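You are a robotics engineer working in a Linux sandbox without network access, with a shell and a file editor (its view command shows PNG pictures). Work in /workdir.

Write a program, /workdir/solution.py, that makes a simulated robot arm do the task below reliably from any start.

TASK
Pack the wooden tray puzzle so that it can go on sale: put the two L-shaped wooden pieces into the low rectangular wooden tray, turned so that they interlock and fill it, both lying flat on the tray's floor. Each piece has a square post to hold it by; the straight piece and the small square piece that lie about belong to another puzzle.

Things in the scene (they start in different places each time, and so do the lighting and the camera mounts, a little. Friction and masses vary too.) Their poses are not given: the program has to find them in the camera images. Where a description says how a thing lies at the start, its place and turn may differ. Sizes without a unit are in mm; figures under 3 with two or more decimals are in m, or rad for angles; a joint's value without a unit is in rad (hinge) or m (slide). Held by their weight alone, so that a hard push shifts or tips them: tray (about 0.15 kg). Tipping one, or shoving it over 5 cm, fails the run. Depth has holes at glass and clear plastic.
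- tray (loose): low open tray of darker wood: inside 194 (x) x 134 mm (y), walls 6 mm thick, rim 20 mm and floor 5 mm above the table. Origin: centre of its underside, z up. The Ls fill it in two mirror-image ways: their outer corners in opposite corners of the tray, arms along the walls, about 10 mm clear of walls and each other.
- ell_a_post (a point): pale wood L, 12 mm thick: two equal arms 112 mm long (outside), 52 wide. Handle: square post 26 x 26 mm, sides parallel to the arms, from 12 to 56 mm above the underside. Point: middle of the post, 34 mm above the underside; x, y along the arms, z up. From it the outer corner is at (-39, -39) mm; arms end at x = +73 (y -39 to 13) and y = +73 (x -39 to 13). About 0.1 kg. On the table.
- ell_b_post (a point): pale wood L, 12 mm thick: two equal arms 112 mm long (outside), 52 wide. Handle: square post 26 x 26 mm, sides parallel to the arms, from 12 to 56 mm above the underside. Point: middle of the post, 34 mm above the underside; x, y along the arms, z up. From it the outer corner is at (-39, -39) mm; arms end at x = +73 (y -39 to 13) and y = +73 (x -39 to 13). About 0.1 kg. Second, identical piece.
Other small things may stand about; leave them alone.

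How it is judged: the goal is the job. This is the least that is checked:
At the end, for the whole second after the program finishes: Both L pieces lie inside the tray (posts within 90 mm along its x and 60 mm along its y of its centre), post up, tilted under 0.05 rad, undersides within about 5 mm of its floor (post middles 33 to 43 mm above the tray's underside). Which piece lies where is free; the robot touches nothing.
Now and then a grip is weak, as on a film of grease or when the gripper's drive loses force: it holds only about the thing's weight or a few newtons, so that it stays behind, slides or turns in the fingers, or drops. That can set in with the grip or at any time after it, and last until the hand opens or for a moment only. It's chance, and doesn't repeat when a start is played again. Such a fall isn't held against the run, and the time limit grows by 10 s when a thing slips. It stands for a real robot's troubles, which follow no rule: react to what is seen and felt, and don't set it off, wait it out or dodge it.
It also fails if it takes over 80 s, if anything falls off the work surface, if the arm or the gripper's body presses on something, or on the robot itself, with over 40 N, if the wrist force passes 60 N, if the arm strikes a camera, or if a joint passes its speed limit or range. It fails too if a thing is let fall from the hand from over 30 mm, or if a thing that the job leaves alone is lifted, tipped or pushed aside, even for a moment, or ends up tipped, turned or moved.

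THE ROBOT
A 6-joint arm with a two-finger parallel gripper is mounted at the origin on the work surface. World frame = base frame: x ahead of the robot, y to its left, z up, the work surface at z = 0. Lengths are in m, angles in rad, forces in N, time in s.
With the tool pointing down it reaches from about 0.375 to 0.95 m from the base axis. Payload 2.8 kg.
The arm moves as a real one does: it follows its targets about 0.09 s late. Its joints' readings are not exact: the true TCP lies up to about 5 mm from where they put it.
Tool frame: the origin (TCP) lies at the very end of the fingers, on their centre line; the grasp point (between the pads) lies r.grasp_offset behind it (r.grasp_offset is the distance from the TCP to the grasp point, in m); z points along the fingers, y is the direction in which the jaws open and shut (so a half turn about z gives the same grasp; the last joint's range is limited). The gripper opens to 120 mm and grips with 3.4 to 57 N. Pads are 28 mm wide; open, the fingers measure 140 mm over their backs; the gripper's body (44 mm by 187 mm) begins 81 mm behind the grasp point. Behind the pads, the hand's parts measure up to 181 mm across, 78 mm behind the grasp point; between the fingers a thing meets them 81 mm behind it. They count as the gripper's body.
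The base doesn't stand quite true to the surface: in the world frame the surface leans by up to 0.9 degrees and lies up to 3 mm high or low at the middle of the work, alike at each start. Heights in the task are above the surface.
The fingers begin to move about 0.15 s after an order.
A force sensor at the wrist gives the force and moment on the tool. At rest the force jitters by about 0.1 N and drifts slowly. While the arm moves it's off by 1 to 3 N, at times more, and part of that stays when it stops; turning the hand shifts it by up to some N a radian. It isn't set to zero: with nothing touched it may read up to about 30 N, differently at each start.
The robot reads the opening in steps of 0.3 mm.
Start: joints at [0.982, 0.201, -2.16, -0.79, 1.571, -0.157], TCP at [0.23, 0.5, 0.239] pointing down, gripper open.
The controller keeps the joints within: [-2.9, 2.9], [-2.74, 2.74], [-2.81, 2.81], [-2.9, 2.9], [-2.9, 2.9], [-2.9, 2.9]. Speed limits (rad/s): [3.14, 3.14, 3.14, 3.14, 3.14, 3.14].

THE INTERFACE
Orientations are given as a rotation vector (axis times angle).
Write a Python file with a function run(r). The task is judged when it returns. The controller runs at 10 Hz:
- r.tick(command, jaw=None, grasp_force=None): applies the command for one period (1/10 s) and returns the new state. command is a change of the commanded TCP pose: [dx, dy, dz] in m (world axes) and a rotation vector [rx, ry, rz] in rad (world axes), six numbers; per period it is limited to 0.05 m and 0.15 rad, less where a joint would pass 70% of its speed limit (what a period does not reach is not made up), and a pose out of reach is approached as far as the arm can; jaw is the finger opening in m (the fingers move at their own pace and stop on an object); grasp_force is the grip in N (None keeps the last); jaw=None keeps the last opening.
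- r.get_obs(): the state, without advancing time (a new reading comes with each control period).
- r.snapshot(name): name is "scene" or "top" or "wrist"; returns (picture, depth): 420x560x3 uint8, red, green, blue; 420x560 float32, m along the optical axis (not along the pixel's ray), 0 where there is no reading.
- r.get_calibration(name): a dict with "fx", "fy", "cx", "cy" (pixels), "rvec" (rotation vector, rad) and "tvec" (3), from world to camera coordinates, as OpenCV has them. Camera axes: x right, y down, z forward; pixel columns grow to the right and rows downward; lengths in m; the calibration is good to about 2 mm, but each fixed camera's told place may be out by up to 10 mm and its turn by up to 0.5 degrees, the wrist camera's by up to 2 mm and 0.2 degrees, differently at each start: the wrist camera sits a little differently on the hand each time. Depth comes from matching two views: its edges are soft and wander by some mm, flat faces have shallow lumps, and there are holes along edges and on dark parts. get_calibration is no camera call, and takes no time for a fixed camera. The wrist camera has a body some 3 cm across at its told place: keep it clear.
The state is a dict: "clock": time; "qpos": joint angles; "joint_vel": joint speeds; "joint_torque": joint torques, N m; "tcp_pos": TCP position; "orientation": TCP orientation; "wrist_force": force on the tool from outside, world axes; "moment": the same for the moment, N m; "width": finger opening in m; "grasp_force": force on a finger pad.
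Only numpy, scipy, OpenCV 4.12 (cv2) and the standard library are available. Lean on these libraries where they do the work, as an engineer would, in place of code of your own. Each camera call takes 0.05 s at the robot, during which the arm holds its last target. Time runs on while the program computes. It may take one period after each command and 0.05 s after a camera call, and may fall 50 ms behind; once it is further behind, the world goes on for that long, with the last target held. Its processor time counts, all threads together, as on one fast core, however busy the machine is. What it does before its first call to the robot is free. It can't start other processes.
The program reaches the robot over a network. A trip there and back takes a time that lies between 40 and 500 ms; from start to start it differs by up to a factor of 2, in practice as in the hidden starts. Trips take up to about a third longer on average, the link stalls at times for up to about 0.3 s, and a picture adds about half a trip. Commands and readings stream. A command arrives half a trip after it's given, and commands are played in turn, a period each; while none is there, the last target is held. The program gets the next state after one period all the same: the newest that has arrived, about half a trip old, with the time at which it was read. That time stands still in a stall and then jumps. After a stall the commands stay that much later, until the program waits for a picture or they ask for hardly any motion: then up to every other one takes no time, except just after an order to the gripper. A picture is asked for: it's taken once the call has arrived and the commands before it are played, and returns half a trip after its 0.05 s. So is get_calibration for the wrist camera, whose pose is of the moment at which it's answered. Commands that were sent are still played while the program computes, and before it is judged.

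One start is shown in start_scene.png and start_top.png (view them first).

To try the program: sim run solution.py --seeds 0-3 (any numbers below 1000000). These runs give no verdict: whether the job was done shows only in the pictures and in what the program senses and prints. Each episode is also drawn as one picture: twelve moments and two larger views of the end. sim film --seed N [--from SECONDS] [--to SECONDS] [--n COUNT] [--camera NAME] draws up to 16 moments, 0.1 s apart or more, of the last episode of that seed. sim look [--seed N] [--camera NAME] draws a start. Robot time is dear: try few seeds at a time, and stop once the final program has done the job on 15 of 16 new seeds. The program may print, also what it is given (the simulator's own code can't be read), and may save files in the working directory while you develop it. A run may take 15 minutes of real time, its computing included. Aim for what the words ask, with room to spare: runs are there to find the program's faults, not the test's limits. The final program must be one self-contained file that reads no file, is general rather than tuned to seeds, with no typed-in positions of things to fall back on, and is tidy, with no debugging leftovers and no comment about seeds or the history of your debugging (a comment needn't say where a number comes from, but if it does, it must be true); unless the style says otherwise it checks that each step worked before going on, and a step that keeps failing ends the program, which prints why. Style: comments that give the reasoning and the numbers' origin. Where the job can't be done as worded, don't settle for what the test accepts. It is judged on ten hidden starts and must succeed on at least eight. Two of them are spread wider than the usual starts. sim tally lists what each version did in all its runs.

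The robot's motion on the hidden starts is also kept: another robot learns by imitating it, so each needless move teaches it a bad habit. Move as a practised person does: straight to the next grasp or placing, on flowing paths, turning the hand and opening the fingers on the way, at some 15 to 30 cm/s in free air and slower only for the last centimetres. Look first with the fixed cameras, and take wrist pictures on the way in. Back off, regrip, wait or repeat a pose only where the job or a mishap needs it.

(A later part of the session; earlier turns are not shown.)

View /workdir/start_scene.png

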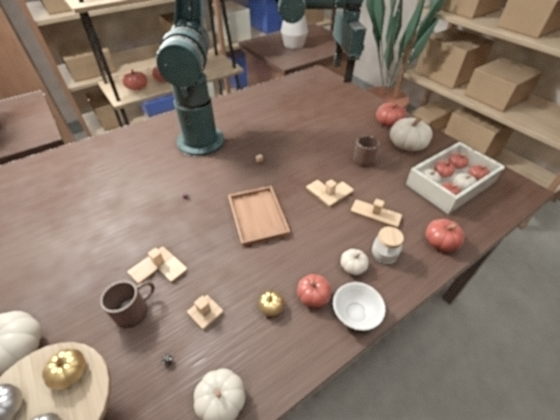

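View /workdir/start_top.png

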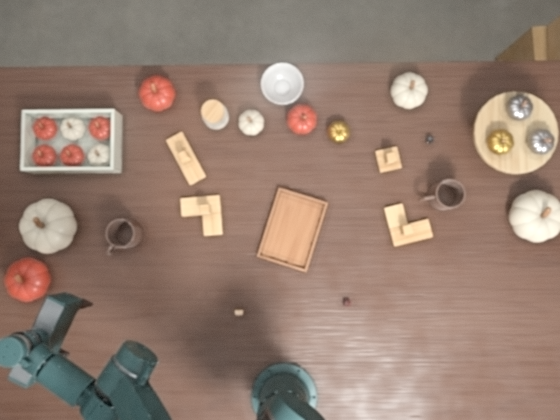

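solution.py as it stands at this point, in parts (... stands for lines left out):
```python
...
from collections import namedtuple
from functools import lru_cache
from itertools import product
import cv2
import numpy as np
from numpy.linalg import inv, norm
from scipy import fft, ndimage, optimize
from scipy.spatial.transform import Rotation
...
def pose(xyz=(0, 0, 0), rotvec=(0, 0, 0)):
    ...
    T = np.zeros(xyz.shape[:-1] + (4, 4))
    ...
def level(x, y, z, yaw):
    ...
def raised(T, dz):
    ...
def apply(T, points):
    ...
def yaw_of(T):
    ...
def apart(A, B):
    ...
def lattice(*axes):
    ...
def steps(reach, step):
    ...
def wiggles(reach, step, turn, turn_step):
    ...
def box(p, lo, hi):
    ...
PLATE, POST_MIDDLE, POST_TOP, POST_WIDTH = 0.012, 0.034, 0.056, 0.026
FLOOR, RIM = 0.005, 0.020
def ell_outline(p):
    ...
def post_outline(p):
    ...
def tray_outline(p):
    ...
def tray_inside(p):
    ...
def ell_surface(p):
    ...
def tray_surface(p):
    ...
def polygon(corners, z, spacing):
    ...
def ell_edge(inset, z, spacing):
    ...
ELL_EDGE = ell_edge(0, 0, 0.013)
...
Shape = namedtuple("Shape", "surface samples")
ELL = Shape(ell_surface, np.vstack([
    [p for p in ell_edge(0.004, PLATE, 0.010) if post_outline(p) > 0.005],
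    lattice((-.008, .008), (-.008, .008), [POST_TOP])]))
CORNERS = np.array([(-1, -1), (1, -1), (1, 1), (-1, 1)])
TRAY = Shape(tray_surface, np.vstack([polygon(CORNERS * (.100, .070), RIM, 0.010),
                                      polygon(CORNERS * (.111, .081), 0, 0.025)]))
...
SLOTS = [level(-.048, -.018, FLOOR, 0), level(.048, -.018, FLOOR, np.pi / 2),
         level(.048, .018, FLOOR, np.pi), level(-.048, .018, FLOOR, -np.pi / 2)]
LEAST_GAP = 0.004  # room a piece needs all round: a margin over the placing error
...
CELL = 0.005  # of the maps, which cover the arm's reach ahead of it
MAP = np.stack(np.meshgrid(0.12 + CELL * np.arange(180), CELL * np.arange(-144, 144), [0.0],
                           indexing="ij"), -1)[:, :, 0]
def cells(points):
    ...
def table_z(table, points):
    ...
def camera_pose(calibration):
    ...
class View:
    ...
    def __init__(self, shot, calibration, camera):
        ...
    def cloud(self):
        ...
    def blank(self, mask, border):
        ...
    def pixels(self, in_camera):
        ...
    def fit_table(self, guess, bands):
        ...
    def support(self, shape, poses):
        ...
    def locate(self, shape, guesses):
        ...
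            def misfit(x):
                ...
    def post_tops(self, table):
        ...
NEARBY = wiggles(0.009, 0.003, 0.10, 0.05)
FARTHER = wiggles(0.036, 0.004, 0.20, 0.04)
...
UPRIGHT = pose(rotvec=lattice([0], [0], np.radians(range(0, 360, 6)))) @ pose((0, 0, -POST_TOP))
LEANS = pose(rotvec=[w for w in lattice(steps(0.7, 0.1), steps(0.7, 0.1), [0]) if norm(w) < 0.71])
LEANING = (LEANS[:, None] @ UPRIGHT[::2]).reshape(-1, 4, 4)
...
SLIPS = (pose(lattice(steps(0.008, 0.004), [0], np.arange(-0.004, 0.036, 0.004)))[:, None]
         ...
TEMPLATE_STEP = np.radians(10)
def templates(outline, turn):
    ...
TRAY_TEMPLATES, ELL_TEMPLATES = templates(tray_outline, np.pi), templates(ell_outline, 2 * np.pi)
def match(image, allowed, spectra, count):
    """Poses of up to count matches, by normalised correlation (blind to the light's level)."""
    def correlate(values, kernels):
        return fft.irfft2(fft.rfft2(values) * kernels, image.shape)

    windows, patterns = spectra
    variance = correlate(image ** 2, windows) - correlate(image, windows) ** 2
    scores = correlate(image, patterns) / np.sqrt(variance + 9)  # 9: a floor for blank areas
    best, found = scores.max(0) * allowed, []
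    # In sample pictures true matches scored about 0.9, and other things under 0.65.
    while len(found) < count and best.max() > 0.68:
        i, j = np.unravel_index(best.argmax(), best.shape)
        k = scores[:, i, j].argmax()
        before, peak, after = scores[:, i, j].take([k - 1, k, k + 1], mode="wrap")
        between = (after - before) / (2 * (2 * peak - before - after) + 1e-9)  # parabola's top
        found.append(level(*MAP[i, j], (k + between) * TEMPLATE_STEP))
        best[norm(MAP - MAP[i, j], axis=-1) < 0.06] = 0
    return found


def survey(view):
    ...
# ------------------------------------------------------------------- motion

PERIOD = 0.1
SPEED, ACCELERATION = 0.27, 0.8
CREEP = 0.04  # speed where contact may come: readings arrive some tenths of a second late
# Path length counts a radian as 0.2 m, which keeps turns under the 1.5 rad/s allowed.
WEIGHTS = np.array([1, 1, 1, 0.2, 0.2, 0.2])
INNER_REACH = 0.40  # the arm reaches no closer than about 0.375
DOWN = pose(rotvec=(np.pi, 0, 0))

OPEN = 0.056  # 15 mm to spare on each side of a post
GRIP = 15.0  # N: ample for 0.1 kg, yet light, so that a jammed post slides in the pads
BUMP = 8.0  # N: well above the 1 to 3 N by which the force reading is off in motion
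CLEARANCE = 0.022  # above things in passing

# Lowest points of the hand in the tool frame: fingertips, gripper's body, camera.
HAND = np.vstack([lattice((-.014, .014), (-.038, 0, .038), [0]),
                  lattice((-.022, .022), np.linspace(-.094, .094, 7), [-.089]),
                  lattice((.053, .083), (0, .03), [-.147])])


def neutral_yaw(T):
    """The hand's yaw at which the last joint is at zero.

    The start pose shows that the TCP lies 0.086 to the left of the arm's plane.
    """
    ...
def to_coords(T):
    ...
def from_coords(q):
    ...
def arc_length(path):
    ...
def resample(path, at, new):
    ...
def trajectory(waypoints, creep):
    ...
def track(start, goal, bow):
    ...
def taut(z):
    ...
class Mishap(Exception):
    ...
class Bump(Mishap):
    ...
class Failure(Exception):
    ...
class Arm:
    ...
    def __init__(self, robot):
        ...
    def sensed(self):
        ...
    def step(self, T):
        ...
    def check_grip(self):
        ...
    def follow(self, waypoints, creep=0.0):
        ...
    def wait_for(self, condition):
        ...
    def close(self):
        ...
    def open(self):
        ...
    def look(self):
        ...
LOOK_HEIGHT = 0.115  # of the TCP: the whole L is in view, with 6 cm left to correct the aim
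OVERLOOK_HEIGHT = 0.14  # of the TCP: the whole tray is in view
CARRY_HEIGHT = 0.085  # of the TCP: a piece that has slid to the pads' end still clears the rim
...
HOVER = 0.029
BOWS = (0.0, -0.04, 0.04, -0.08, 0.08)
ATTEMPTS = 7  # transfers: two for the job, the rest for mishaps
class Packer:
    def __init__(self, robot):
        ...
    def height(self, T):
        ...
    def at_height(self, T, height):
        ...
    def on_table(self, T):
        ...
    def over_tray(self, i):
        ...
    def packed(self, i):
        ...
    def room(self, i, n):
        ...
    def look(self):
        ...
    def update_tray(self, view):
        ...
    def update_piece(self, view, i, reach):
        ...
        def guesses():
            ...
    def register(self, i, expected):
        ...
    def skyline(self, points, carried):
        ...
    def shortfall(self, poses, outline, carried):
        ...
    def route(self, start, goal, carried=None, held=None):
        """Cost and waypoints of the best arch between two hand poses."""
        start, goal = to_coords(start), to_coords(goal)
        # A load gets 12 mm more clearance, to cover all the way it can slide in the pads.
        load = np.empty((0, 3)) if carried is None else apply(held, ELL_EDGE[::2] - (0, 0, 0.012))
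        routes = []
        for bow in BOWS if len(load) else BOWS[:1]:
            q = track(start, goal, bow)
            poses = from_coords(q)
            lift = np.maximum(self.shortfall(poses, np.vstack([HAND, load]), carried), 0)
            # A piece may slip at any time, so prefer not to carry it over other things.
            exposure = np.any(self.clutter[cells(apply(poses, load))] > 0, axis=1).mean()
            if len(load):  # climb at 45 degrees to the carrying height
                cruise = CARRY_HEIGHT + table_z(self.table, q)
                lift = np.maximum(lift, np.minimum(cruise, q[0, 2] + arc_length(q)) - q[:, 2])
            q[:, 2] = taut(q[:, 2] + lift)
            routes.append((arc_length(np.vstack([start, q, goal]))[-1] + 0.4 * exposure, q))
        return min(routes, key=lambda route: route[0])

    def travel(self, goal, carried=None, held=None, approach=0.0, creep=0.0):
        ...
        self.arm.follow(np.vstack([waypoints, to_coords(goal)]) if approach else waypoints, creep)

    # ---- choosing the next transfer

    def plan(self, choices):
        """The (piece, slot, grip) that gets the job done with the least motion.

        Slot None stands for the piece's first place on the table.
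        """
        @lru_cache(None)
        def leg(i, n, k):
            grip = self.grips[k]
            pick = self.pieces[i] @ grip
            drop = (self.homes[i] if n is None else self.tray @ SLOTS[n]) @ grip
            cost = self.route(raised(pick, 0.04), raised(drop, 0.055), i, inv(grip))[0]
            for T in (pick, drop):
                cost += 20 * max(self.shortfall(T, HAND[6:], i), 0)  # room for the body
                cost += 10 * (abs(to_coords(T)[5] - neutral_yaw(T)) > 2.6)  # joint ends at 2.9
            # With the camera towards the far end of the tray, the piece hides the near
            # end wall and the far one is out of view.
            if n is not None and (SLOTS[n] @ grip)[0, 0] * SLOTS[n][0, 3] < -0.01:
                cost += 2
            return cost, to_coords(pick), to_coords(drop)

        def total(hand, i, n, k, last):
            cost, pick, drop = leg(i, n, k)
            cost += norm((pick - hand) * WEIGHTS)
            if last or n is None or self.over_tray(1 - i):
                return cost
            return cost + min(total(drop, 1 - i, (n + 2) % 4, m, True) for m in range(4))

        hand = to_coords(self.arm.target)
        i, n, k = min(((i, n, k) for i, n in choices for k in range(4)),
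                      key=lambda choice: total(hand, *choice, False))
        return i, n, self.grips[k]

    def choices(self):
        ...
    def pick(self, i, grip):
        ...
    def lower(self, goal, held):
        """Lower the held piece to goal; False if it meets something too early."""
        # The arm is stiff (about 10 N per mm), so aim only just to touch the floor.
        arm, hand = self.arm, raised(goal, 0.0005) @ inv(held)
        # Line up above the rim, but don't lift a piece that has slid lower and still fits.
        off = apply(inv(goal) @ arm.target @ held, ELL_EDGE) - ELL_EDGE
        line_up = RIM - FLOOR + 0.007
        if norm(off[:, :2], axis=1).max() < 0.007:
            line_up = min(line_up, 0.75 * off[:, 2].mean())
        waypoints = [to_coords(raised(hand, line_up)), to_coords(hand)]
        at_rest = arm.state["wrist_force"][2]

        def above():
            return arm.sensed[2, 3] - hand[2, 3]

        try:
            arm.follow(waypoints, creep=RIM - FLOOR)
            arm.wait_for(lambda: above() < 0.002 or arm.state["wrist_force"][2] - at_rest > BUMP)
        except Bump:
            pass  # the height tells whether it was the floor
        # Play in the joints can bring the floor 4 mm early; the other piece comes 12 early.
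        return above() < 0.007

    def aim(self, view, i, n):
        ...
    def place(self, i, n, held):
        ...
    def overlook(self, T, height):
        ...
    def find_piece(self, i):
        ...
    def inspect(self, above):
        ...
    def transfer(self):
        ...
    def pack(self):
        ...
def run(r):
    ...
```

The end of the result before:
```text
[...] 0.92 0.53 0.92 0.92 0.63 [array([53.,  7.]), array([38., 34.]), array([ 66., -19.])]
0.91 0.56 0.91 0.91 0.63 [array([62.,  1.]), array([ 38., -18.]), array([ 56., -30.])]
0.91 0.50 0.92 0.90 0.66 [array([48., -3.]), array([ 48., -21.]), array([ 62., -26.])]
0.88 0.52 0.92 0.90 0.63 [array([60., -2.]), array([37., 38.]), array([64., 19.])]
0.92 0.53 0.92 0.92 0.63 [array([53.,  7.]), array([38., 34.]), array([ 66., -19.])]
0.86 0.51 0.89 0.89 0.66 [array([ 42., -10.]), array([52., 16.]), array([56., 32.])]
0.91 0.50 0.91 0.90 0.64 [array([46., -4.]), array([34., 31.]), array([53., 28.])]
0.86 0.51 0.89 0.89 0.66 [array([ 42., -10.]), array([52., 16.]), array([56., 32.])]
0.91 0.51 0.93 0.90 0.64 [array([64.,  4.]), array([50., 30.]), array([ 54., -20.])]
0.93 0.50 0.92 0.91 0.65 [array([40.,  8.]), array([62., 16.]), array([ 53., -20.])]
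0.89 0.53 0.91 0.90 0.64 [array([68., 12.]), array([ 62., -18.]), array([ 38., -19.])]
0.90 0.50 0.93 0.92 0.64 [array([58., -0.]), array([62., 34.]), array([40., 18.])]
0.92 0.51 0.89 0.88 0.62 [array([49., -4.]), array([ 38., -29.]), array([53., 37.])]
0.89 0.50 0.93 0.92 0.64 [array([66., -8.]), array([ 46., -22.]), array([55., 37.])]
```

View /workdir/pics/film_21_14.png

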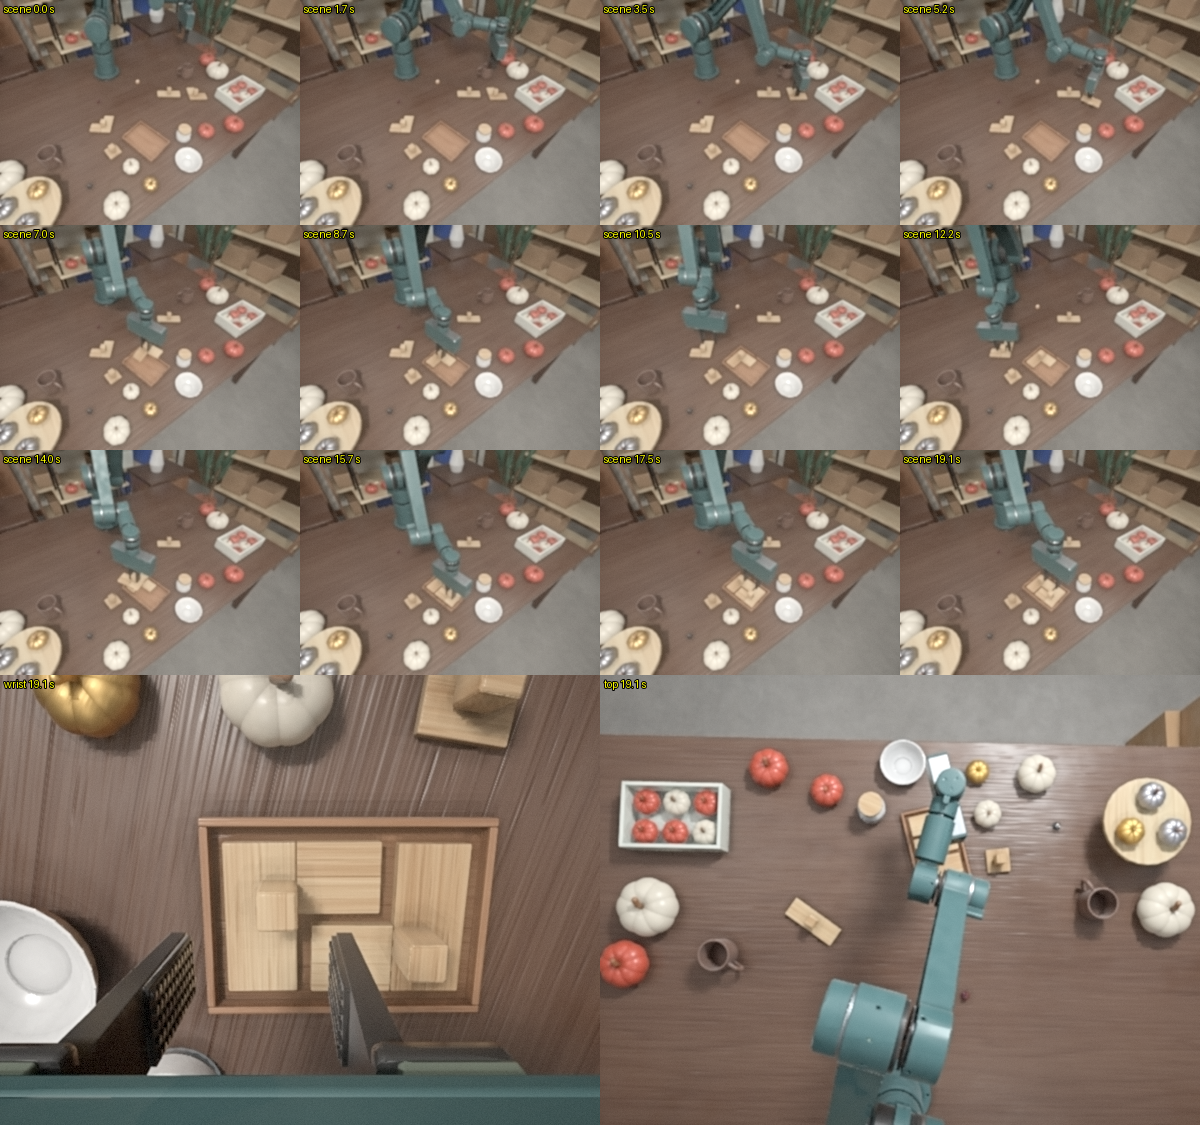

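```bash
cd /workdir; python3 - <<'E'
import pickle,glob,numpy as np
np.set_printoptions(precision=3,suppress=True)
A=[]
for f in sorted(glob.glob('data/r*.pkl')):
    log,_,_=pickle.load(open(f,'rb'))
    q=np.array([o['qpos'] for c,j,o in log]);p=np.array([o['tcp_pos'] for c,j,o in log]);r=np.hypot(p[:,0],p[:,1]);k=q[:,2].argmin()
    print(f,'rmin %.3f'%r.min(),q[k],p[k],'q6',q[:,5].min().round(2),q[:,5].max().round(2))
    A.append(np.c_[r,p[:,2],q[:,2]])
A=np.vstack(A);m=A[:,0]<.45
w=np.linalg.lstsq(np.c_[A[m,:2],np.ones(m.sum())],A[m,2],rcond=None)[0];print(w,[( -2.81-w[2]-w[1]*z)/w[0] for z in (.03,.09,.14)])
E
```

```text
data/r13260374.pkl rmin 0.542 [-0.205  0.484 -2.262 -1.171  1.577  1.063] [ 0.543 -0.023  0.12 ] q6 -0.16 1.25
data/r13261577.pkl rmin 0.414 [-0.494  0.553 -2.615 -1.611  1.593 -1.712] [ 0.408 -0.116  0.081] q6 -2.12 0.12
data/r13266862.pkl rmin 0.457 [-0.088  0.536 -2.51  -1.479  1.588 -1.304] [0.457 0.051 0.084] q6 -2.33 -0.16
data/r13377954.pkl rmin 0.394 [-0.475  0.545 -2.687 -1.663  1.593 -2.087] [ 0.384 -0.094  0.081] q6 -2.14 -0.16
data/r13378768.pkl rmin 0.481 [ 0.188  0.557 -2.451 -1.447  1.589 -0.864] [0.448 0.177 0.082] q6 -1.33 1.84
data/r13391235.pkl rmin 0.404 [-0.495  0.272 -2.654 -1.372  1.575 -1.057] [ 0.389 -0.111  0.137] q6 -1.14 1.65
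data/r13391576.pkl rmin 0.404 [-0.104  0.134 -2.633 -1.216  1.567 -0.035] [0.403 0.044 0.166] q6 -0.16 1.37
data/r13468149.pkl rmin 0.492 [ 0.07   0.519 -2.349 -1.235  1.56   1.037] [0.485 0.118 0.087] q6 -0.16 1.98
data/r13486270.pkl rmin 0.481 [ 0.183  0.557 -2.451 -1.447  1.589 -0.872] [0.448 0.175 0.082] q6 -1.34 1.84
data/r13498117.pkl rmin 0.392 [-0.502  0.692 -2.685 -1.807  1.593 -2.122] [ 0.378 -0.103  0.054] q6 -2.12 -0.16
data/r13510435.pkl rmin 0.399 [-0.279  0.697 -2.671 -1.81   1.59  -2.059] [ 0.399 -0.02   0.054] q6 -2.48 0.01
data/r13623365.pkl rmin 0.392 [-0.502  0.692 -2.684 -1.804  1.594 -2.121] [ 0.379 -0.103  0.054] q6 -2.12 -0.16
data/r13634287.pkl rmin 0.541 [ 0.67   0.317 -2.237 -0.993  1.571 -0.592] [0.368 0.401 0.183] q6 -1.41 0.09
data/r13634444.pkl rmin 0.368 [-0.041  0.736 -2.753 -1.936  1.587 -1.287] [0.364 0.075 0.057] q6 -1.29 -0.16
data/r13634452.pkl rmin 0.404 [-0.502  0.263 -2.647 -1.347  1.576 -2.049] [ 0.389 -0.114  0.137] q6 -2.36 -0.16
data/r13635238.pkl rmin 0.436 [ 0.213  0.598 -2.562 -1.6    1.589 -0.43 ] [0.403 0.18  0.07 ] q6 -1.52 -0.16
data/r13643605.pkl rmin 0.438 [-0.415  0.504 -2.564 -1.502  1.588 -1.459] [ 0.43  -0.091  0.09 ] q6 -1.57 -0.16
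data/r13644230.pkl rmin 0.512 [-0.641  0.592 -2.345 -1.371  1.592  0.016] [ 0.463 -0.232  0.077] q6 -0.59 1.07
[ 2.618  0.101 -3.712] [np.float64(0.3431596015118965), np.float64(0.34085574092722487), np.float64(0.33893585710666513)]
```

```bash
cd /workdir; mkdir -p lk; for s in $(seq 200 259); do p=$(sim look --seed $s --camera top | awk '{print $2}'); mv $p lk/$s.png; done
python3 - <<'E'
from solution import *
import pickle,glob
d=pickle.load(open('data/cap0.pkl','rb'));c=d['top'][1];v=View(d['top'][0],c,camera_pose(c));out=[]
def base(im):  # robot's base plate as position reference
    t=d['top'][0][0][368:400,252:314];r=cv2.matchTemplate(im[340:420,230:335],t,cv2.TM_CCOEFF_NORMED);_,_,_,l=cv2.minMaxLoc(r);return np.array([l[0]+230-252,l[1]+340-368])
for f in sorted(glob.glob('lk/*.png')):
    im=cv2.imread(f)[...,::-1].copy();uv=(2*v.pixels(apply(inv(v.camera),MAP+(0,0,.012)))+base(im)).astype('f4')
    y=cv2.remap(im@np.float32([.5,.5,-1]),uv,None,1,borderMode=1)
    t=match(y,np.ones(y.shape),TRAY_TEMPLATES,1);e=match(y,np.ones(y.shape),ELL_TEMPLATES,2)
    if not t or len(e)<2:print(f,'miss');continue
    T=t[0];rs=[norm((T@S)[:2,3]) for S in SLOTS]
    out.append((int(f[3:6]),T[0,3],T[1,3],(np.degrees(yaw_of(T))+90)%180-90,max(min(rs[0],rs[2]),min(rs[1],rs[3])),min(norm(E[:2,3]) for E in e),max(abs(E[1,3]) for E in e)))
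o=np.array(out);np.set_printoptions(precision=3,suppress=True);print(o.min(0),o.max(0));print(o[np.argsort(o[:,4])[:8]]);print(o[np.argsort(-o[:,6])[:4]])
E
```

```text
[200.      0.415  -0.135 -20.07    0.376   0.349   0.145] [259.      0.675   0.165  19.909   0.64    0.727   0.46 ]
[[232.      0.42   -0.045 -10.193   0.376   0.546   0.23 ]
 [221.      0.43    0.06    4.581   0.388   0.544   0.39 ]
 [246.      0.415  -0.105   6.205   0.391   0.468   0.26 ]
 [231.      0.445  -0.04   -5.644   0.399   0.591   0.41 ]
 [244.      0.42   -0.135   5.242   0.406   0.508   0.375]
 [241.      0.45    0.06   -1.952   0.41    0.726   0.27 ]
 [247.      0.455   0.06    2.115   0.413   0.546   0.25 ]
 [202.      0.46    0.005   6.578   0.415   0.451   0.28 ]]
[[207.      0.555   0.155   2.06    0.535   0.67    0.46 ]
 [213.      0.545   0.05   -7.114   0.505   0.727   0.44 ]
 [230.      0.485  -0.11   18.699   0.468   0.424   0.44 ]
 [214.      0.6    -0.125  12.893   0.578   0.64    0.435]]
```

```bash
cd /workdir; python3 - <<'E'
from solution import *
import pickle,glob
d=pickle.load(open('data/cap0.pkl','rb'));c=d['top'][1];v=View(d['top'][0],c,camera_pose(c));out=[]
def base(im):
    t=d['top'][0][0][368:400,252:314];r=cv2.matchTemplate(im[340:420,230:335],t,cv2.TM_CCOEFF_NORMED);_,_,_,l=cv2.minMaxLoc(r);return np.array([l[0]+230-252,l[1]+340-368])
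for f in sorted(glob.glob('lk/*.png')):
    im=cv2.imread(f)[...,::-1].copy();uv=(2*v.pixels(apply(inv(v.camera),MAP+(0,0,.012)))+base(im)).astype('f4')
    y=cv2.remap(im@np.float32([.5,.5,-1]),uv,None,1,borderMode=1)
    e=match(y,np.ones(y.shape),ELL_TEMPLATES,2);out.append((round(min(norm(E[:2,3]) for E in e),3),f,base(im)))
out.sort(key=lambda x:x[0]);print(out[:6])
cv2.imwrite('d.png',np.vstack([np.hstack([cv2.imread(o[1]) for o in out[:3]]),np.hstack([cv2.imread('lk/%d.png'%s) for s in (232,207,213)])]))
E
```

View /workdir/d.png

```text
[(np.float64(0.349), 'lk/209.png', array([-22, -28])), (np.float64(0.357), 'lk/222.png', array([ -7, -28])), (np.float64(0.409), 'lk/200.png', array([-17, -28])), (np.float64(0.424), 'lk/230.png', array([-22, -12])), (np.float64(0.428), 'lk/240.png', array([-6,  1])), (np.float64(0.443), 'lk/226.png', array([-22,  15]))]
```

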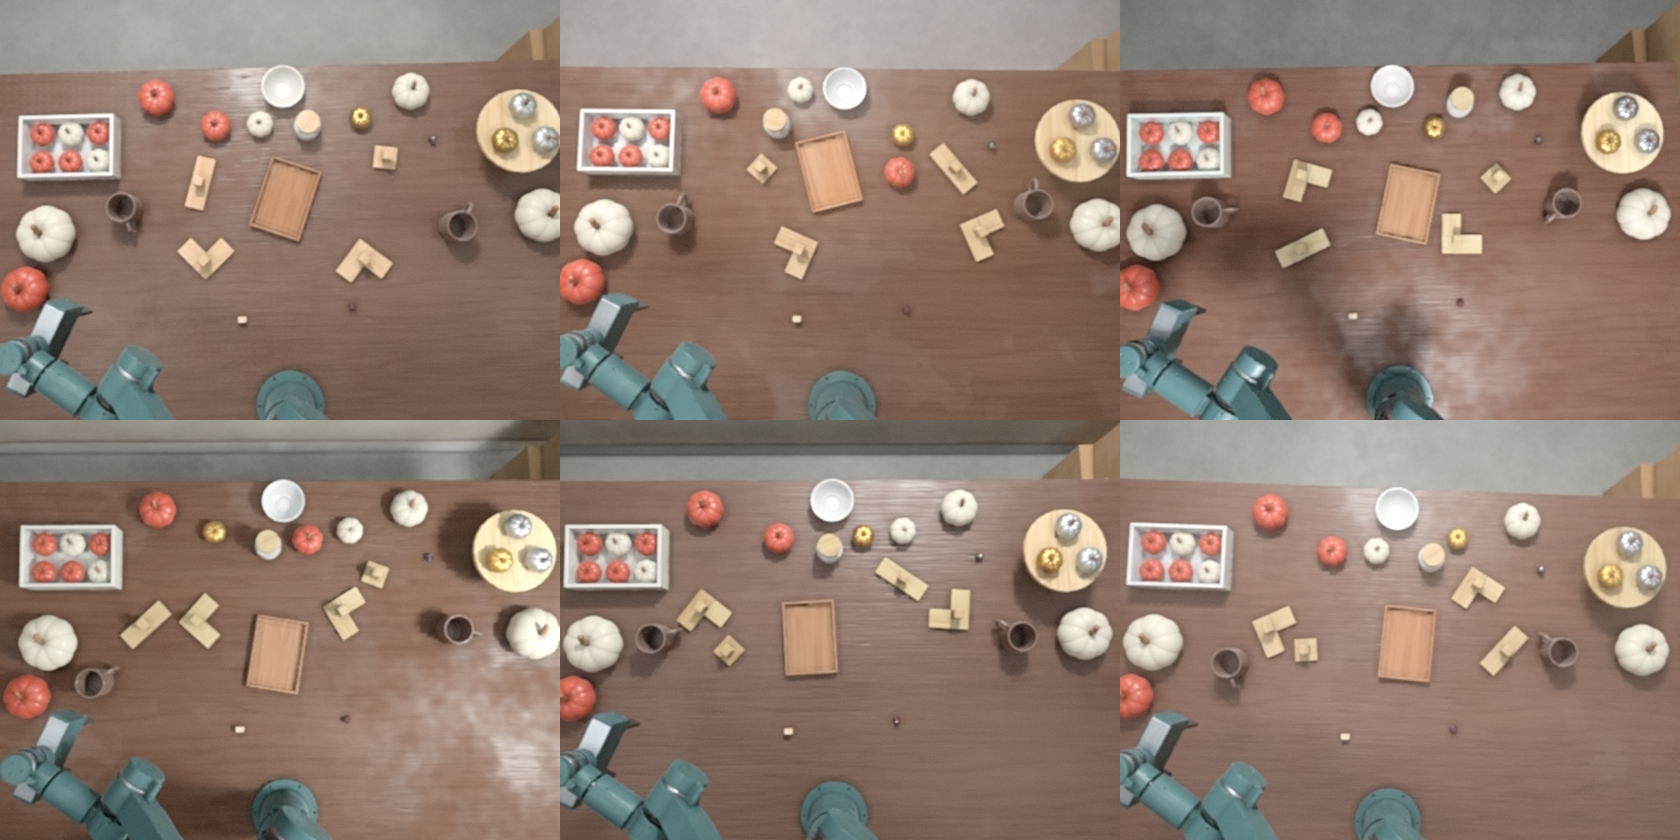

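```bash
cd /workdir; python3 - <<'E'
s=open('solution.py').read()
def rep(a,b):
    global s
    assert s.count(a)==1,a
    s=s.replace(a,b)
rep("true matches scored about 0.9, and other things under 0.65.","true matches scored 0.86 or more, other things 0.66 at most.")
rep("best.max() > 0.68","best.max() > 0.72")
rep('''                cost += 10 * (abs(''','''                cost += 20 * max(INNER_REACH - norm(T[:2, 3]), 0)
                cost += 10 * (abs(''')
rep("INNER_REACH = 0.40  # the arm reaches no closer than about 0.375","INNER_REACH = 0.385  # the arm reaches no closer than about 0.375")
rep("cost += 20 * max(self.shortfall(T, HAND[6:], i), 0)  # room for the body","cost += 20 * max(self.shortfall(T, BODY, i), 0)")
rep('''# Lowest points of the hand in the tool frame: fingertips, gripper's body, camera.
HAND = np.vstack([lattice((-.014, .014), (-.038, 0, .038), [0]),
                  lattice((-.022, .022), np.linspace(-.094, .094, 7), [-.089]),
                  lattice((.053, .083), (0, .03), [-.147])])
''','''# The hand's lowest points in the tool frame.  The gripper's body is as the task
# gives it; the camera is a 3 cm block at its calibrated place.
FINGERTIPS = lattice((-.014, .014), (-.038, 0, .038), [0])
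BODY = np.vstack([lattice((-.022, .022), np.linspace(-.094, .094, 7), [-.089]),
                  lattice((.053, .083), (0, .03), [-.147])])
''')
rep('''            lift = np.maximum(self.shortfall(poses, np.vstack([HAND, load]), carried), 0)''','''            lift = np.maximum(self.shortfall(poses, np.vstack([FINGERTIPS, BODY, load]), carried), 0)''')
rep("(about 10 N per mm)","(6 N per mm or more)")
rep('''        Slot None stands for the piece's first place on the table.
''','''        Slot None stands for the piece's first place on the table.  Costs are metres
        of path; the penalties are large enough to outweigh any detour.
''')
open('solution.py','w').write(s)
E
awk 'length>100{print FILENAME": "FNR}' solution.py; sed -n '305,$p' solution.py
```

```text
solution.py: 323
solution.py: 643
    colour: the wooden things are yellower than the table.
    """
    table = view.fit_table(np.zeros(3), (0.015, 0.008, 0.005, 0.005))
    view.blank(view.points[..., 2] > 0.21, 5)  # the arm, whose fingertips start at 0.239
    cloud = view.cloud
    heights = np.zeros(MAP.shape[:2], "f4")
    np.maximum.at(heights, cells(cloud), cloud[:, 2] - table_z(table, cloud))
    heights[[0, -1]] = heights[:, [0, -1]] = 0  # the border collects all that is off the map

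    plates = np.dstack([MAP[..., :2], table_z(table, MAP) + PLATE])
    uv = 2 * view.pixels(apply(inv(view.camera), plates)).astype("f4")
    yellow = cv2.remap(view.rgb @ np.float32([0.5, 0.5, -1]), uv, None, cv2.INTER_LINEAR,
                       borderMode=cv2.BORDER_REPLICATE)
    tallest = ndimage.maximum_filter(heights, 7)
    trays = match(yellow, tallest < 0.04, TRAY_TEMPLATES, 1)
    pieces = match(yellow, (tallest > 0.025) & (tallest < 0.08), ELL_TEMPLATES, 2)
    if not trays or len(pieces) < 2:
        return None
    for T, outline in ((trays[0], tray_outline), (pieces[0], ell_outline), (pieces[1], ell_outline)):
        heights[outline(apply(inv(T), MAP)) < 0.01] = 0
    # Under 15 mm is mostly noise, and thin rims read low (a mug of 85 mm as 71).
    # The map is widened by 20 mm for the error of the camera's told pose.
    return trays[0], pieces, ndimage.maximum_filter(1.2 * heights * (heights > 0.015), 9)


# ------------------------------------------------------------------- motion

PERIOD = 0.1
SPEED, ACCELERATION = 0.27, 0.8
CREEP = 0.04  # speed where contact may come: readings arrive some tenths of a second late
# Path length counts a radian as 0.2 m, which keeps turns under the 1.5 rad/s allowed.
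WEIGHTS = np.array([1, 1, 1, 0.2, 0.2, 0.2])
INNER_REACH = 0.385  # the arm reaches no closer than about 0.375
DOWN = pose(rotvec=(np.pi, 0, 0))

OPEN = 0.056  # 15 mm to spare on each side of a post
GRIP = 15.0  # N: ample for 0.1 kg, yet light, so that a jammed post slides in the pads
BUMP = 8.0  # N: well above the 1 to 3 N by which the force reading is off in motion
CLEARANCE = 0.022  # above things in passing

# The hand's lowest points in the tool frame.  The gripper's body is as the task
# gives it; the camera is a 3 cm block at its calibrated place.
FINGERTIPS = lattice((-.014, .014), (-.038, 0, .038), [0])
BODY = np.vstack([lattice((-.022, .022), np.linspace(-.094, .094, 7), [-.089]),
                  lattice((.053, .083), (0, .03), [-.147])])


def neutral_yaw(T):
    """The hand's yaw at which the last joint is at zero.

    The start pose shows that the TCP lies 0.086 to the left of the arm's plane.
    """
    return np.arctan2(T[1, 3], T[0, 3]) - np.arcsin(0.086 / norm(T[:2, 3]))


def to_coords(T):
    """Hand pose as (x, y, z, lean x, lean y, yaw).

    The yaw is kept within a half turn of neutral, so that a straight line in
    these coordinates never takes the last joint through its limit.
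    """
    upright = T @ DOWN
    axis = np.cross((0, 0, 1), upright[:3, 2])
    lean = axis * np.arcsin(min(norm(axis), 1)) / max(norm(axis), 1e-9)
    yaw, neutral = yaw_of(pose(rotvec=-lean) @ upright), neutral_yaw(T)
    return np.r_[T[:3, 3], lean[:2], neutral + (yaw - neutral + np.pi) % (2 * np.pi) - np.pi]


def from_coords(q):
    return pose(q[..., :3], q[..., 3:] * (1, 1, 0)) @ pose(rotvec=q[..., 3:] * (0, 0, 1)) @ DOWN


def arc_length(path):
    return np.r_[0, np.cumsum(norm(np.diff(path, axis=0) * WEIGHTS, axis=1))]


def resample(path, at, new):
    return np.column_stack([np.interp(new, at, column) for column in path.T])


def trajectory(waypoints, creep):
    """A pose per period along the rounded path, the last `creep` metres slowly."""
    s = arc_length(waypoints)
    path = resample(waypoints, s, np.linspace(0, s[-1], 200))
    # Mirroring the path through its ends keeps them in place while corners are rounded.
    padded = np.pad(path, ((80, 80), (0, 0)), "reflect", reflect_type="odd")
    path = ndimage.gaussian_filter1d(padded, 200 * 0.012 / max(s[-1], 0.15), axis=0)[80:-80]
    s = arc_length(path)
    done = (s[1:] + s[:-1]) / 2
    left = s[-1] - done
    speed = np.minimum(SPEED, np.sqrt(2 * ACCELERATION * np.minimum(done, left)) + 1e-6)
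    if creep:
        speed = np.minimum(speed, np.sqrt(CREEP ** 2 + ACCELERATION * np.maximum(left - creep, 0)))
    t = np.r_[0, np.cumsum(np.diff(s) / speed)]
    q = resample(path, t, np.linspace(0, t[-1], int(t[-1] / PERIOD) + 2))
    # A short moving average softens the start and the stop.
    q = np.pad(q, ((1, 2), (0, 0)), "edge")
    return from_coords(0.2 * q[:-2] + 0.6 * q[1:-1] + 0.2 * q[2:])


def track(start, goal, bow):
    """Hand coordinates from start to goal, bent sideways by bow and kept within reach."""
    s = np.linspace(0, 1, 25)[:, None]
    q = start + s * (goal - start)
    dx, dy = (goal - start)[:2]
    q[:, :2] += bow * np.sin(np.pi * s) * np.array([-dy, dx]) / max(np.hypot(dx, dy), 0.15)
    radius = norm(q[:, :2], axis=1, keepdims=True)
    q[:, :2] *= np.maximum(1, min(INNER_REACH, radius[0, 0], radius[-1, 0]) / radius)
    return q


def taut(z):
    """The lowest single arch that stays at or above the heights z."""
    slopes = optimize.isotonic_regression(np.diff(z), increasing=False).x
    return z[0] + np.r_[0, np.cumsum(slopes)]


class Mishap(Exception):
    """A step went wrong in a way that a fresh look can mend."""


class Bump(Mishap):
    """The hand or its load met something."""


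class Failure(Exception):
    """The job can't go on."""


class Arm:
    """Streams paths to the robot and watches the grip and the wrist force."""

    def __init__(self, robot):
        self.robot = robot
        self.lens = robot.get_calibration("wrist")
        self.state = robot.get_obs()
        self.mount = inv(self.sensed) @ camera_pose(self.lens)
        self.target = self.sensed
        self.anchored = False
        self.jaw = None
        self.holding = False

    @property
    def sensed(self):
        return pose(self.state["tcp_pos"], self.state["orientation"])

    def step(self, T):
        turn = Rotation.from_matrix(T[:3, :3] @ self.target[:3, :3].T).as_rotvec()
        self.state = self.robot.tick(np.r_[T[:3, 3] - self.target[:3, 3], turn], self.jaw, GRIP)
        self.target = T
        self.check_grip()

    def check_grip(self):
        if self.holding and self.state["width"] < POST_WIDTH - 0.006:
            raise Mishap("the piece slipped out of the fingers")

    def follow(self, waypoints, creep=0.0):
        """Go through waypoints (coordinates); a creeping end is guarded by the wrist force."""
        at_rest = self.state["wrist_force"][2]
        for T in trajectory(np.vstack([to_coords(self.target), waypoints]), creep):
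            self.step(T)
            if creep and self.state["wrist_force"][2] - at_rest > BUMP:
                raise Bump("the hand met something on the way down")

    def wait_for(self, condition):
        """Hold still until the readings meet the condition, for 2 s at most."""
        for _ in range(20):
            if condition():
                return True
            self.step(self.target)
        return False

    def close(self):
        self.jaw = 0.0
        closed = self.wait_for(lambda: self.state["width"] < POST_WIDTH + 0.002)
        if not closed:
            raise Mishap("the fingers did not close on the post")
        self.holding = True

    def open(self):
        self.jaw, self.holding = OPEN, False
        if not self.wait_for(lambda: self.state["width"] > POST_WIDTH + 0.004):
            raise Failure("the gripper does not open")

    def look(self):
        """A wrist picture without the hand's own parts."""
        self.step(self.target)  # the arm follows about one period late
        shot = self.robot.snapshot("wrist")
        self.state = self.robot.get_obs()
        # Commands are relative, and the start's reading is 4 mm off the controller's
        # target, so the two are tied together at the first stop.  Later, small
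        # differences are friction that the arm still works off by itself.
        if not self.anchored or norm(self.sensed[:3, 3] - self.target[:3, 3]) > 0.005:
            self.target, self.anchored = self.sensed, True
        view = View(shot, self.lens, self.sensed @ self.mount)
        x, y, z = np.moveaxis(apply(inv(self.sensed), view.points), -1, 0)
        # Empty pads are blanked with a margin; a held post between them must stay visible.
        between = self.state["width"] / 2 + (0.001 if self.holding else -0.006)
        fingers = (z < 0.003) & (abs(x) < 0.022) & (abs(y) > between)
        view.blank(fingers | (z < -0.06), 2)
        return view


# ------------------------------------------------------------------ the job

LOOK_HEIGHT = 0.115  # of the TCP: the whole L is in view, with 6 cm left to correct the aim
OVERLOOK_HEIGHT = 0.14  # of the TCP: the whole tray is in view
CARRY_HEIGHT = 0.085  # of the TCP: a piece that has slid to the pads' end still clears the rim
# The picture over the tray is taken with the piece this far above its place:
# clear of the rim, yet so low that if it slips down its post stays between the
# pads.  The fingers then can't snap shut above the post and be driven onto it.
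HOVER = 0.029
BOWS = (0.0, -0.04, 0.04, -0.08, 0.08)
ATTEMPTS = 7  # transfers: two for the job, the rest for mishaps


class Packer:
    def __init__(self, robot):
        for name in ("top", "scene"):
            calibration = robot.get_calibration(name)
            found = survey(View(robot.snapshot(name), calibration, camera_pose(calibration)))
            if found:
                break
        else:
            raise Failure("the fixed cameras don't show the tray and both L pieces")
        self.tray, self.pieces, self.clutter = found
        self.homes = list(self.pieces)  # free spots, should a piece have to wait outside
        self.table = np.zeros(3)
        self.in_sight = set()  # pieces measured from where the hand now stands
        self.arm = Arm(robot)
        height = POST_MIDDLE - robot.grasp_offset
        self.grips = [level(0, 0, height, k * np.pi / 2) @ DOWN for k in range(4)]

    # ---- what lies where

    def height(self, T):
        return T[2, 3] - table_z(self.table, T[:3, 3])

    def at_height(self, T, height):
        return raised(T, height - self.height(T))

    def on_table(self, T):
        """T laid flat on the table."""
        lean = (self.table[1], -self.table[0], 0)
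        return self.at_height(pose(T[:3, 3], lean) @ level(0, 0, 0, yaw_of(T)), 0)

    def over_tray(self, i):
        return tray_inside(apply(inv(self.tray) @ self.pieces[i], ELL_EDGE)).min() < -0.002

    def packed(self, i):
        """Flat on the tray's floor.  A piece caught on the other or the rim is 12 mm higher."""
        edge = apply(inv(self.tray) @ self.pieces[i], ELL_EDGE)
        return tray_inside(edge).max() < 0.003 and abs(edge[:, 2] - FLOOR).max() < 0.004

    def room(self, i, n):
        """Best pose for piece i at slot n, midway between walls and other piece, and its gap."""
        poses = SLOTS[n] @ NEARBY
        edge = apply(poses, ELL_EDGE)
        gap = -tray_inside(edge).max(1)
        if self.over_tray(1 - i):
            other = inv(self.pieces[1 - i]) @ self.tray
            gap = np.minimum(gap, ell_outline(apply(other, edge)).min(1))
        # Leave the regular place only for a clear gain.
        best = np.argmax(gap - 0.5 * norm(edge - apply(SLOTS[n], ELL_EDGE), axis=-1).max(1))
        return self.tray @ poses[best], gap[best]

    def look(self):
        view = self.arm.look()
        self.table = view.fit_table(self.table, (0.003, 0.002, 0.0015))
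        return view

    def update_tray(self, view):
        # The wide search is coarse and the fine one short-sighted: keep the better fit.
        fits = [view.locate(TRAY, self.on_table(self.tray) @ g) for g in (NEARBY, FARTHER)]
        T = max((T for T in fits if T is not None), default=None,
                key=lambda T: np.subtract(*view.support(TRAY, T)))
        if T is None:
            return False
        if abs(self.height(T)) < FLOOR / 2:  # the table gives the lean better than a hidden floor
            T = self.on_table(T)
        for i in [i for i in (0, 1) if self.packed(i)]:  # what lies in the tray goes with it
            self.pieces[i] = T @ inv(self.tray) @ self.pieces[i]
        self.tray = T
        return True

    def update_piece(self, view, i, reach):
        """Find piece i where it is expected, or else by a post within reach of there."""
        expected, other = self.pieces[i], self.pieces[1 - i]

        def guesses():
            yield expected @ NEARBY
            tops = [pose(p) for p in view.post_tops(self.table)]
            tops = sorted((T for T in tops if apart(T, expected) < reach),
                          key=lambda T: apart(T, expected))
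            yield from (top @ turns for turns in (UPRIGHT, LEANING) for top in tops)

        for candidates in guesses():
            T = view.locate(ELL, candidates)
            if T is not None and norm(T[:3, 3] - other[:3, 3]) > POST_WIDTH:
                self.pieces[i] = T
                self.in_sight.add(i)
                return True
        return False

    def register(self, i, expected):
        """Carry the first close measurement over to all that the fixed camera found."""
        shift = pose((*(self.pieces[i] - expected)[:2, 3], 0))
        self.tray = self.on_table(shift @ self.tray)
        self.pieces[1 - i] = self.on_table(shift @ self.pieces[1 - i])
        self.homes = list(self.pieces)
        self.clutter = ndimage.shift(self.clutter, shift[:2, 3] / CELL, order=0)

    # ---- paths

    def skyline(self, points, carried):
        """Height above the table of what stands at points, the carried piece apart."""
        h = np.maximum(self.clutter[cells(points)],
                       RIM * (tray_outline(apply(inv(self.tray), points)) < 0.015))
        for i in {0, 1} - {carried}:
            top = self.pieces[i] @ pose((0, 0, POST_TOP))
            near = norm(points[..., :2] - top[:2, 3], axis=-1) < 0.035
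            h = np.maximum(h, near * self.height(top))
        return h

    def shortfall(self, poses, outline, carried):
        """How far each hand pose must rise for the outline to clear what is below."""
        p = apply(poses, outline)
        return (self.skyline(p, carried) + table_z(self.table, p) + CLEARANCE - p[..., 2]).max(-1)

    def route(self, start, goal, carried=None, held=None):
        """Cost and waypoints of the best arch between two hand poses."""
        start, goal = to_coords(start), to_coords(goal)
        # A load gets 12 mm more clearance, to cover all the way it can slide in the pads.
        load = np.empty((0, 3)) if carried is None else apply(held, ELL_EDGE[::2] - (0, 0, 0.012))
        routes = []
        for bow in BOWS if len(load) else BOWS[:1]:
            q = track(start, goal, bow)
            poses = from_coords(q)
            lift = np.maximum(self.shortfall(poses, np.vstack([FINGERTIPS, BODY, load]), carried), 0)
            # A piece may slip at any time, so prefer not to carry it over other things.
            exposure = np.any(self.clutter[cells(apply(poses, load))] > 0, axis=1).mean()
            if len(load):  # climb at 45 degrees to the carrying height
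                cruise = CARRY_HEIGHT + table_z(self.table, q)
                lift = np.maximum(lift, np.minimum(cruise, q[0, 2] + arc_length(q)) - q[:, 2])
            q[:, 2] = taut(q[:, 2] + lift)
            routes.append((arc_length(np.vstack([start, q, goal]))[-1] + 0.4 * exposure, q))
        return min(routes, key=lambda route: route[0])

    def travel(self, goal, carried=None, held=None, approach=0.0, creep=0.0):
        """One flowing move: up out of the last place, across, and in along the fingers."""
        start = self.arm.target
        # The fingers leave a post (34 mm deep in them) straight up, with or without it.
        if self.height(start) < CARRY_HEIGHT - 0.01:
            start = raised(start, 0.04)
        waypoints = self.route(start, goal @ pose((0, 0, -approach)), carried, held)[1]
        self.in_sight.clear()
        self.arm.follow(np.vstack([waypoints, to_coords(goal)]) if approach else waypoints, creep)

    # ---- choosing the next transfer

    def plan(self, choices):
        """The (piece, slot, grip) that gets the job done with the least motion.

        Slot None stands for the piece's first place on the table.  Costs are metres
        of path; the penalties are large enough to outweigh any detour.
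        """
        @lru_cache(None)
        def leg(i, n, k):
            grip = self.grips[k]
            pick = self.pieces[i] @ grip
            drop = (self.homes[i] if n is None else self.tray @ SLOTS[n]) @ grip
            cost = self.route(raised(pick, 0.04), raised(drop, 0.055), i, inv(grip))[0]
            for T in (pick, drop):
                cost += 20 * max(self.shortfall(T, BODY, i), 0)
                cost += 20 * max(INNER_REACH - norm(T[:2, 3]), 0)
                cost += 10 * (abs(to_coords(T)[5] - neutral_yaw(T)) > 2.6)  # joint ends at 2.9
            # With the camera towards the far end of the tray, the piece hides the near
            # end wall and the far one is out of view.
            if n is not None and (SLOTS[n] @ grip)[0, 0] * SLOTS[n][0, 3] < -0.01:
                cost += 2
            return cost, to_coords(pick), to_coords(drop)

        def total(hand, i, n, k, last):
            cost, pick, drop = leg(i, n, k)
            cost += norm((pick - hand) * WEIGHTS)
            if last or n is None or self.over_tray(1 - i):
                return cost
            return cost + min(total(drop, 1 - i, (n + 2) % 4, m, True) for m in range(4))

        hand = to_coords(self.arm.target)
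        i, n, k = min(((i, n, k) for i, n in choices for k in range(4)),
                      key=lambda choice: total(hand, *choice, False))
        return i, n, self.grips[k]

    def choices(self):
        """The (piece, slot) pairs that make sense next."""
        over = sorted(filter(self.over_tray, (0, 1)), key=lambda i: self.pieces[i][2, 3])
        if not over:
            return list(product((0, 1), range(4)))
        low, other = over[0], 1 - over[0]
        if self.packed(low):
            free = [(other, n) for n in range(4) if self.room(other, n)[1] > LEAST_GAP]
            if free:
                return free
        # The lower piece must be put right; a piece on top of it has to make way first.
        return [(other, None)] if other in over else [(low, n) for n in range(4)]

    # ---- steps

    def pick(self, i, grip):
        """Grasp piece i by its post; returns its pose in the tool frame."""
        self.arm.jaw = OPEN
        if i in self.in_sight:
            self.travel(self.pieces[i] @ grip, approach=0.045, creep=0.005)
        else:
            expected, first_look = self.pieces[i], not self.arm.anchored
            self.travel(self.at_height(self.on_table(expected) @ grip, LOOK_HEIGHT))
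            if not self.update_piece(self.look(), i, 0.05):
                raise Mishap("the piece is not where it was expected")
            if first_look:
                self.register(i, expected)
            # The aim is corrected while the fingertips are still above the post.
            goal = self.pieces[i] @ grip
            self.arm.follow([to_coords(goal @ pose((0, 0, -0.05))), to_coords(goal)], creep=0.005)
        self.arm.close()
        return inv(grip)

    def lower(self, goal, held):
        """Lower the held piece to goal; False if it meets something too early."""
        # The arm is stiff (6 N per mm or more), so aim only just to touch the floor.
        arm, hand = self.arm, raised(goal, 0.0005) @ inv(held)
        # Line up above the rim, but don't lift a piece that has slid lower and still fits.
        off = apply(inv(goal) @ arm.target @ held, ELL_EDGE) - ELL_EDGE
        line_up = RIM - FLOOR + 0.007
        if norm(off[:, :2], axis=1).max() < 0.007:
            line_up = min(line_up, 0.75 * off[:, 2].mean())
        waypoints = [to_coords(raised(hand, line_up)), to_coords(hand)]
        at_rest = arm.state["wrist_force"][2]

        def above():
            return arm.sensed[2, 3] - hand[2, 3]

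        try:
            arm.follow(waypoints, creep=RIM - FLOOR)
            arm.wait_for(lambda: above() < 0.002 or arm.state["wrist_force"][2] - at_rest > BUMP)
        except Bump:
            pass  # the height tells whether it was the floor
        # Play in the joints can bring the floor 4 mm early; the other piece comes 12 early.
        return above() < 0.007

    def aim(self, view, i, n):
        """Where exactly piece i should go in this view; None if slot n isn't seen to be free."""
        if n is None:
            return self.on_table(self.homes[i])
        if not self.update_tray(view):
            return None
        if self.over_tray(1 - i):
            self.update_piece(view, 1 - i, 0.05)  # if hidden, it counts as lying where it was put
            if not self.packed(1 - i):
                return None
        goal, gap = self.room(i, n)
        return goal if gap > LEAST_GAP else None

    def place(self, i, n, held):
        """Carry the held piece to slot n (None: to its spot on the table) and let go."""
        arm = self.arm
        goal = self.homes[i] if n is None else self.room(i, n)[0]
        # The other piece's post is only 10 mm beyond this one's arm: stand off a little.
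        stand_off = -0.003 * self.over_tray(1 - i)
        self.travel(goal @ pose((stand_off, stand_off, HOVER)) @ inv(held), i, held, approach=0.024)
        for _ in range(2):
            view = self.look()
            arm.check_grip()
            seen = view.locate(ELL, arm.sensed @ SLIPS @ held)
            if seen is None:
                print("The piece can't be made out in the hand; going by the grasp.")
            else:
                held = inv(arm.sensed) @ seen
            goal = self.aim(view, i, n)
            if goal is None:
                break
            if self.lower(goal, held):
                self.pieces[i] = goal
                self.in_sight.clear()
                arm.open()
                return
            print("The piece met something on the way down; lifting it again.")
            arm.follow([to_coords(raised(goal, HOVER) @ inv(held))])
        if n is None:
            raise Failure("the piece goes down neither in the tray nor on the table")
        print("Its place isn't free; putting the piece back to look into the tray.")
        self.place(i, None, held)
        self.inspect(self.tray)

    def overlook(self, T, height):
        """A wrist picture from above T, the hand upright and turned as it is."""
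        self.travel(self.at_height(level(*T[:3, 3], yaw_of(self.arm.target)) @ DOWN, height))
        return self.look()

    def find_piece(self, i):
        """Look for a lost piece, and at whatever it may have knocked."""
        # A second, higher look from the side sees past the fingers.
        aside = self.arm.target[:3, 0] * -0.06
        for offset, height in (((0, 0, 0), OVERLOOK_HEIGHT), (aside, OVERLOOK_HEIGHT + 0.1)):
            view = self.overlook(pose(offset) @ self.pieces[i], height)
            if apart(self.tray, self.pieces[i]) < 0.13:  # enough of the tray is in view
                self.update_tray(view)
            self.update_piece(view, 1 - i, 0.03)
            if self.update_piece(view, i, 0.25):
                return
        raise Failure("a piece is lost, or lies so that its post can't be grasped from above")

    def inspect(self, above):
        """Measure the tray and what is in it, from above the given pose."""
        view = self.overlook(above, OVERLOOK_HEIGHT)
        if not self.update_tray(view):
            raise Failure("the tray can't be made out")
        unseen = [i for i in (0, 1) if self.over_tray(i) and not self.update_piece(view, i, 0.05)]
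        for i in unseen:
            self.find_piece(i)

    def transfer(self):
        i, n, grip = self.plan(self.choices())
        try:
            self.place(i, n, self.pick(i, grip))
        except Mishap as mishap:
            print(f"Mishap: {mishap}.")
            if self.arm.holding:  # it fell about where the hand was when the fingers shut
                self.pieces[i] = self.on_table(self.arm.sensed @ inv(grip))
            self.arm.jaw, self.arm.holding = OPEN, False
            self.find_piece(i)

    def pack(self):
        for _ in range(ATTEMPTS):
            self.transfer()
            if self.packed(0) and self.packed(1) and self.in_sight != {0, 1}:
                self.inspect(self.arm.target)  # the hand withdraws straight up
            if self.packed(0) and self.packed(1):
                return
        raise Failure(f"the pieces are not packed after {ATTEMPTS} transfers")


def run(r):
    try:
        Packer(r).pack()
        print("Both pieces lie flat and interlocked in the tray.")
    except Failure as failure:
        print(f"Stopped: {failure}.")
```

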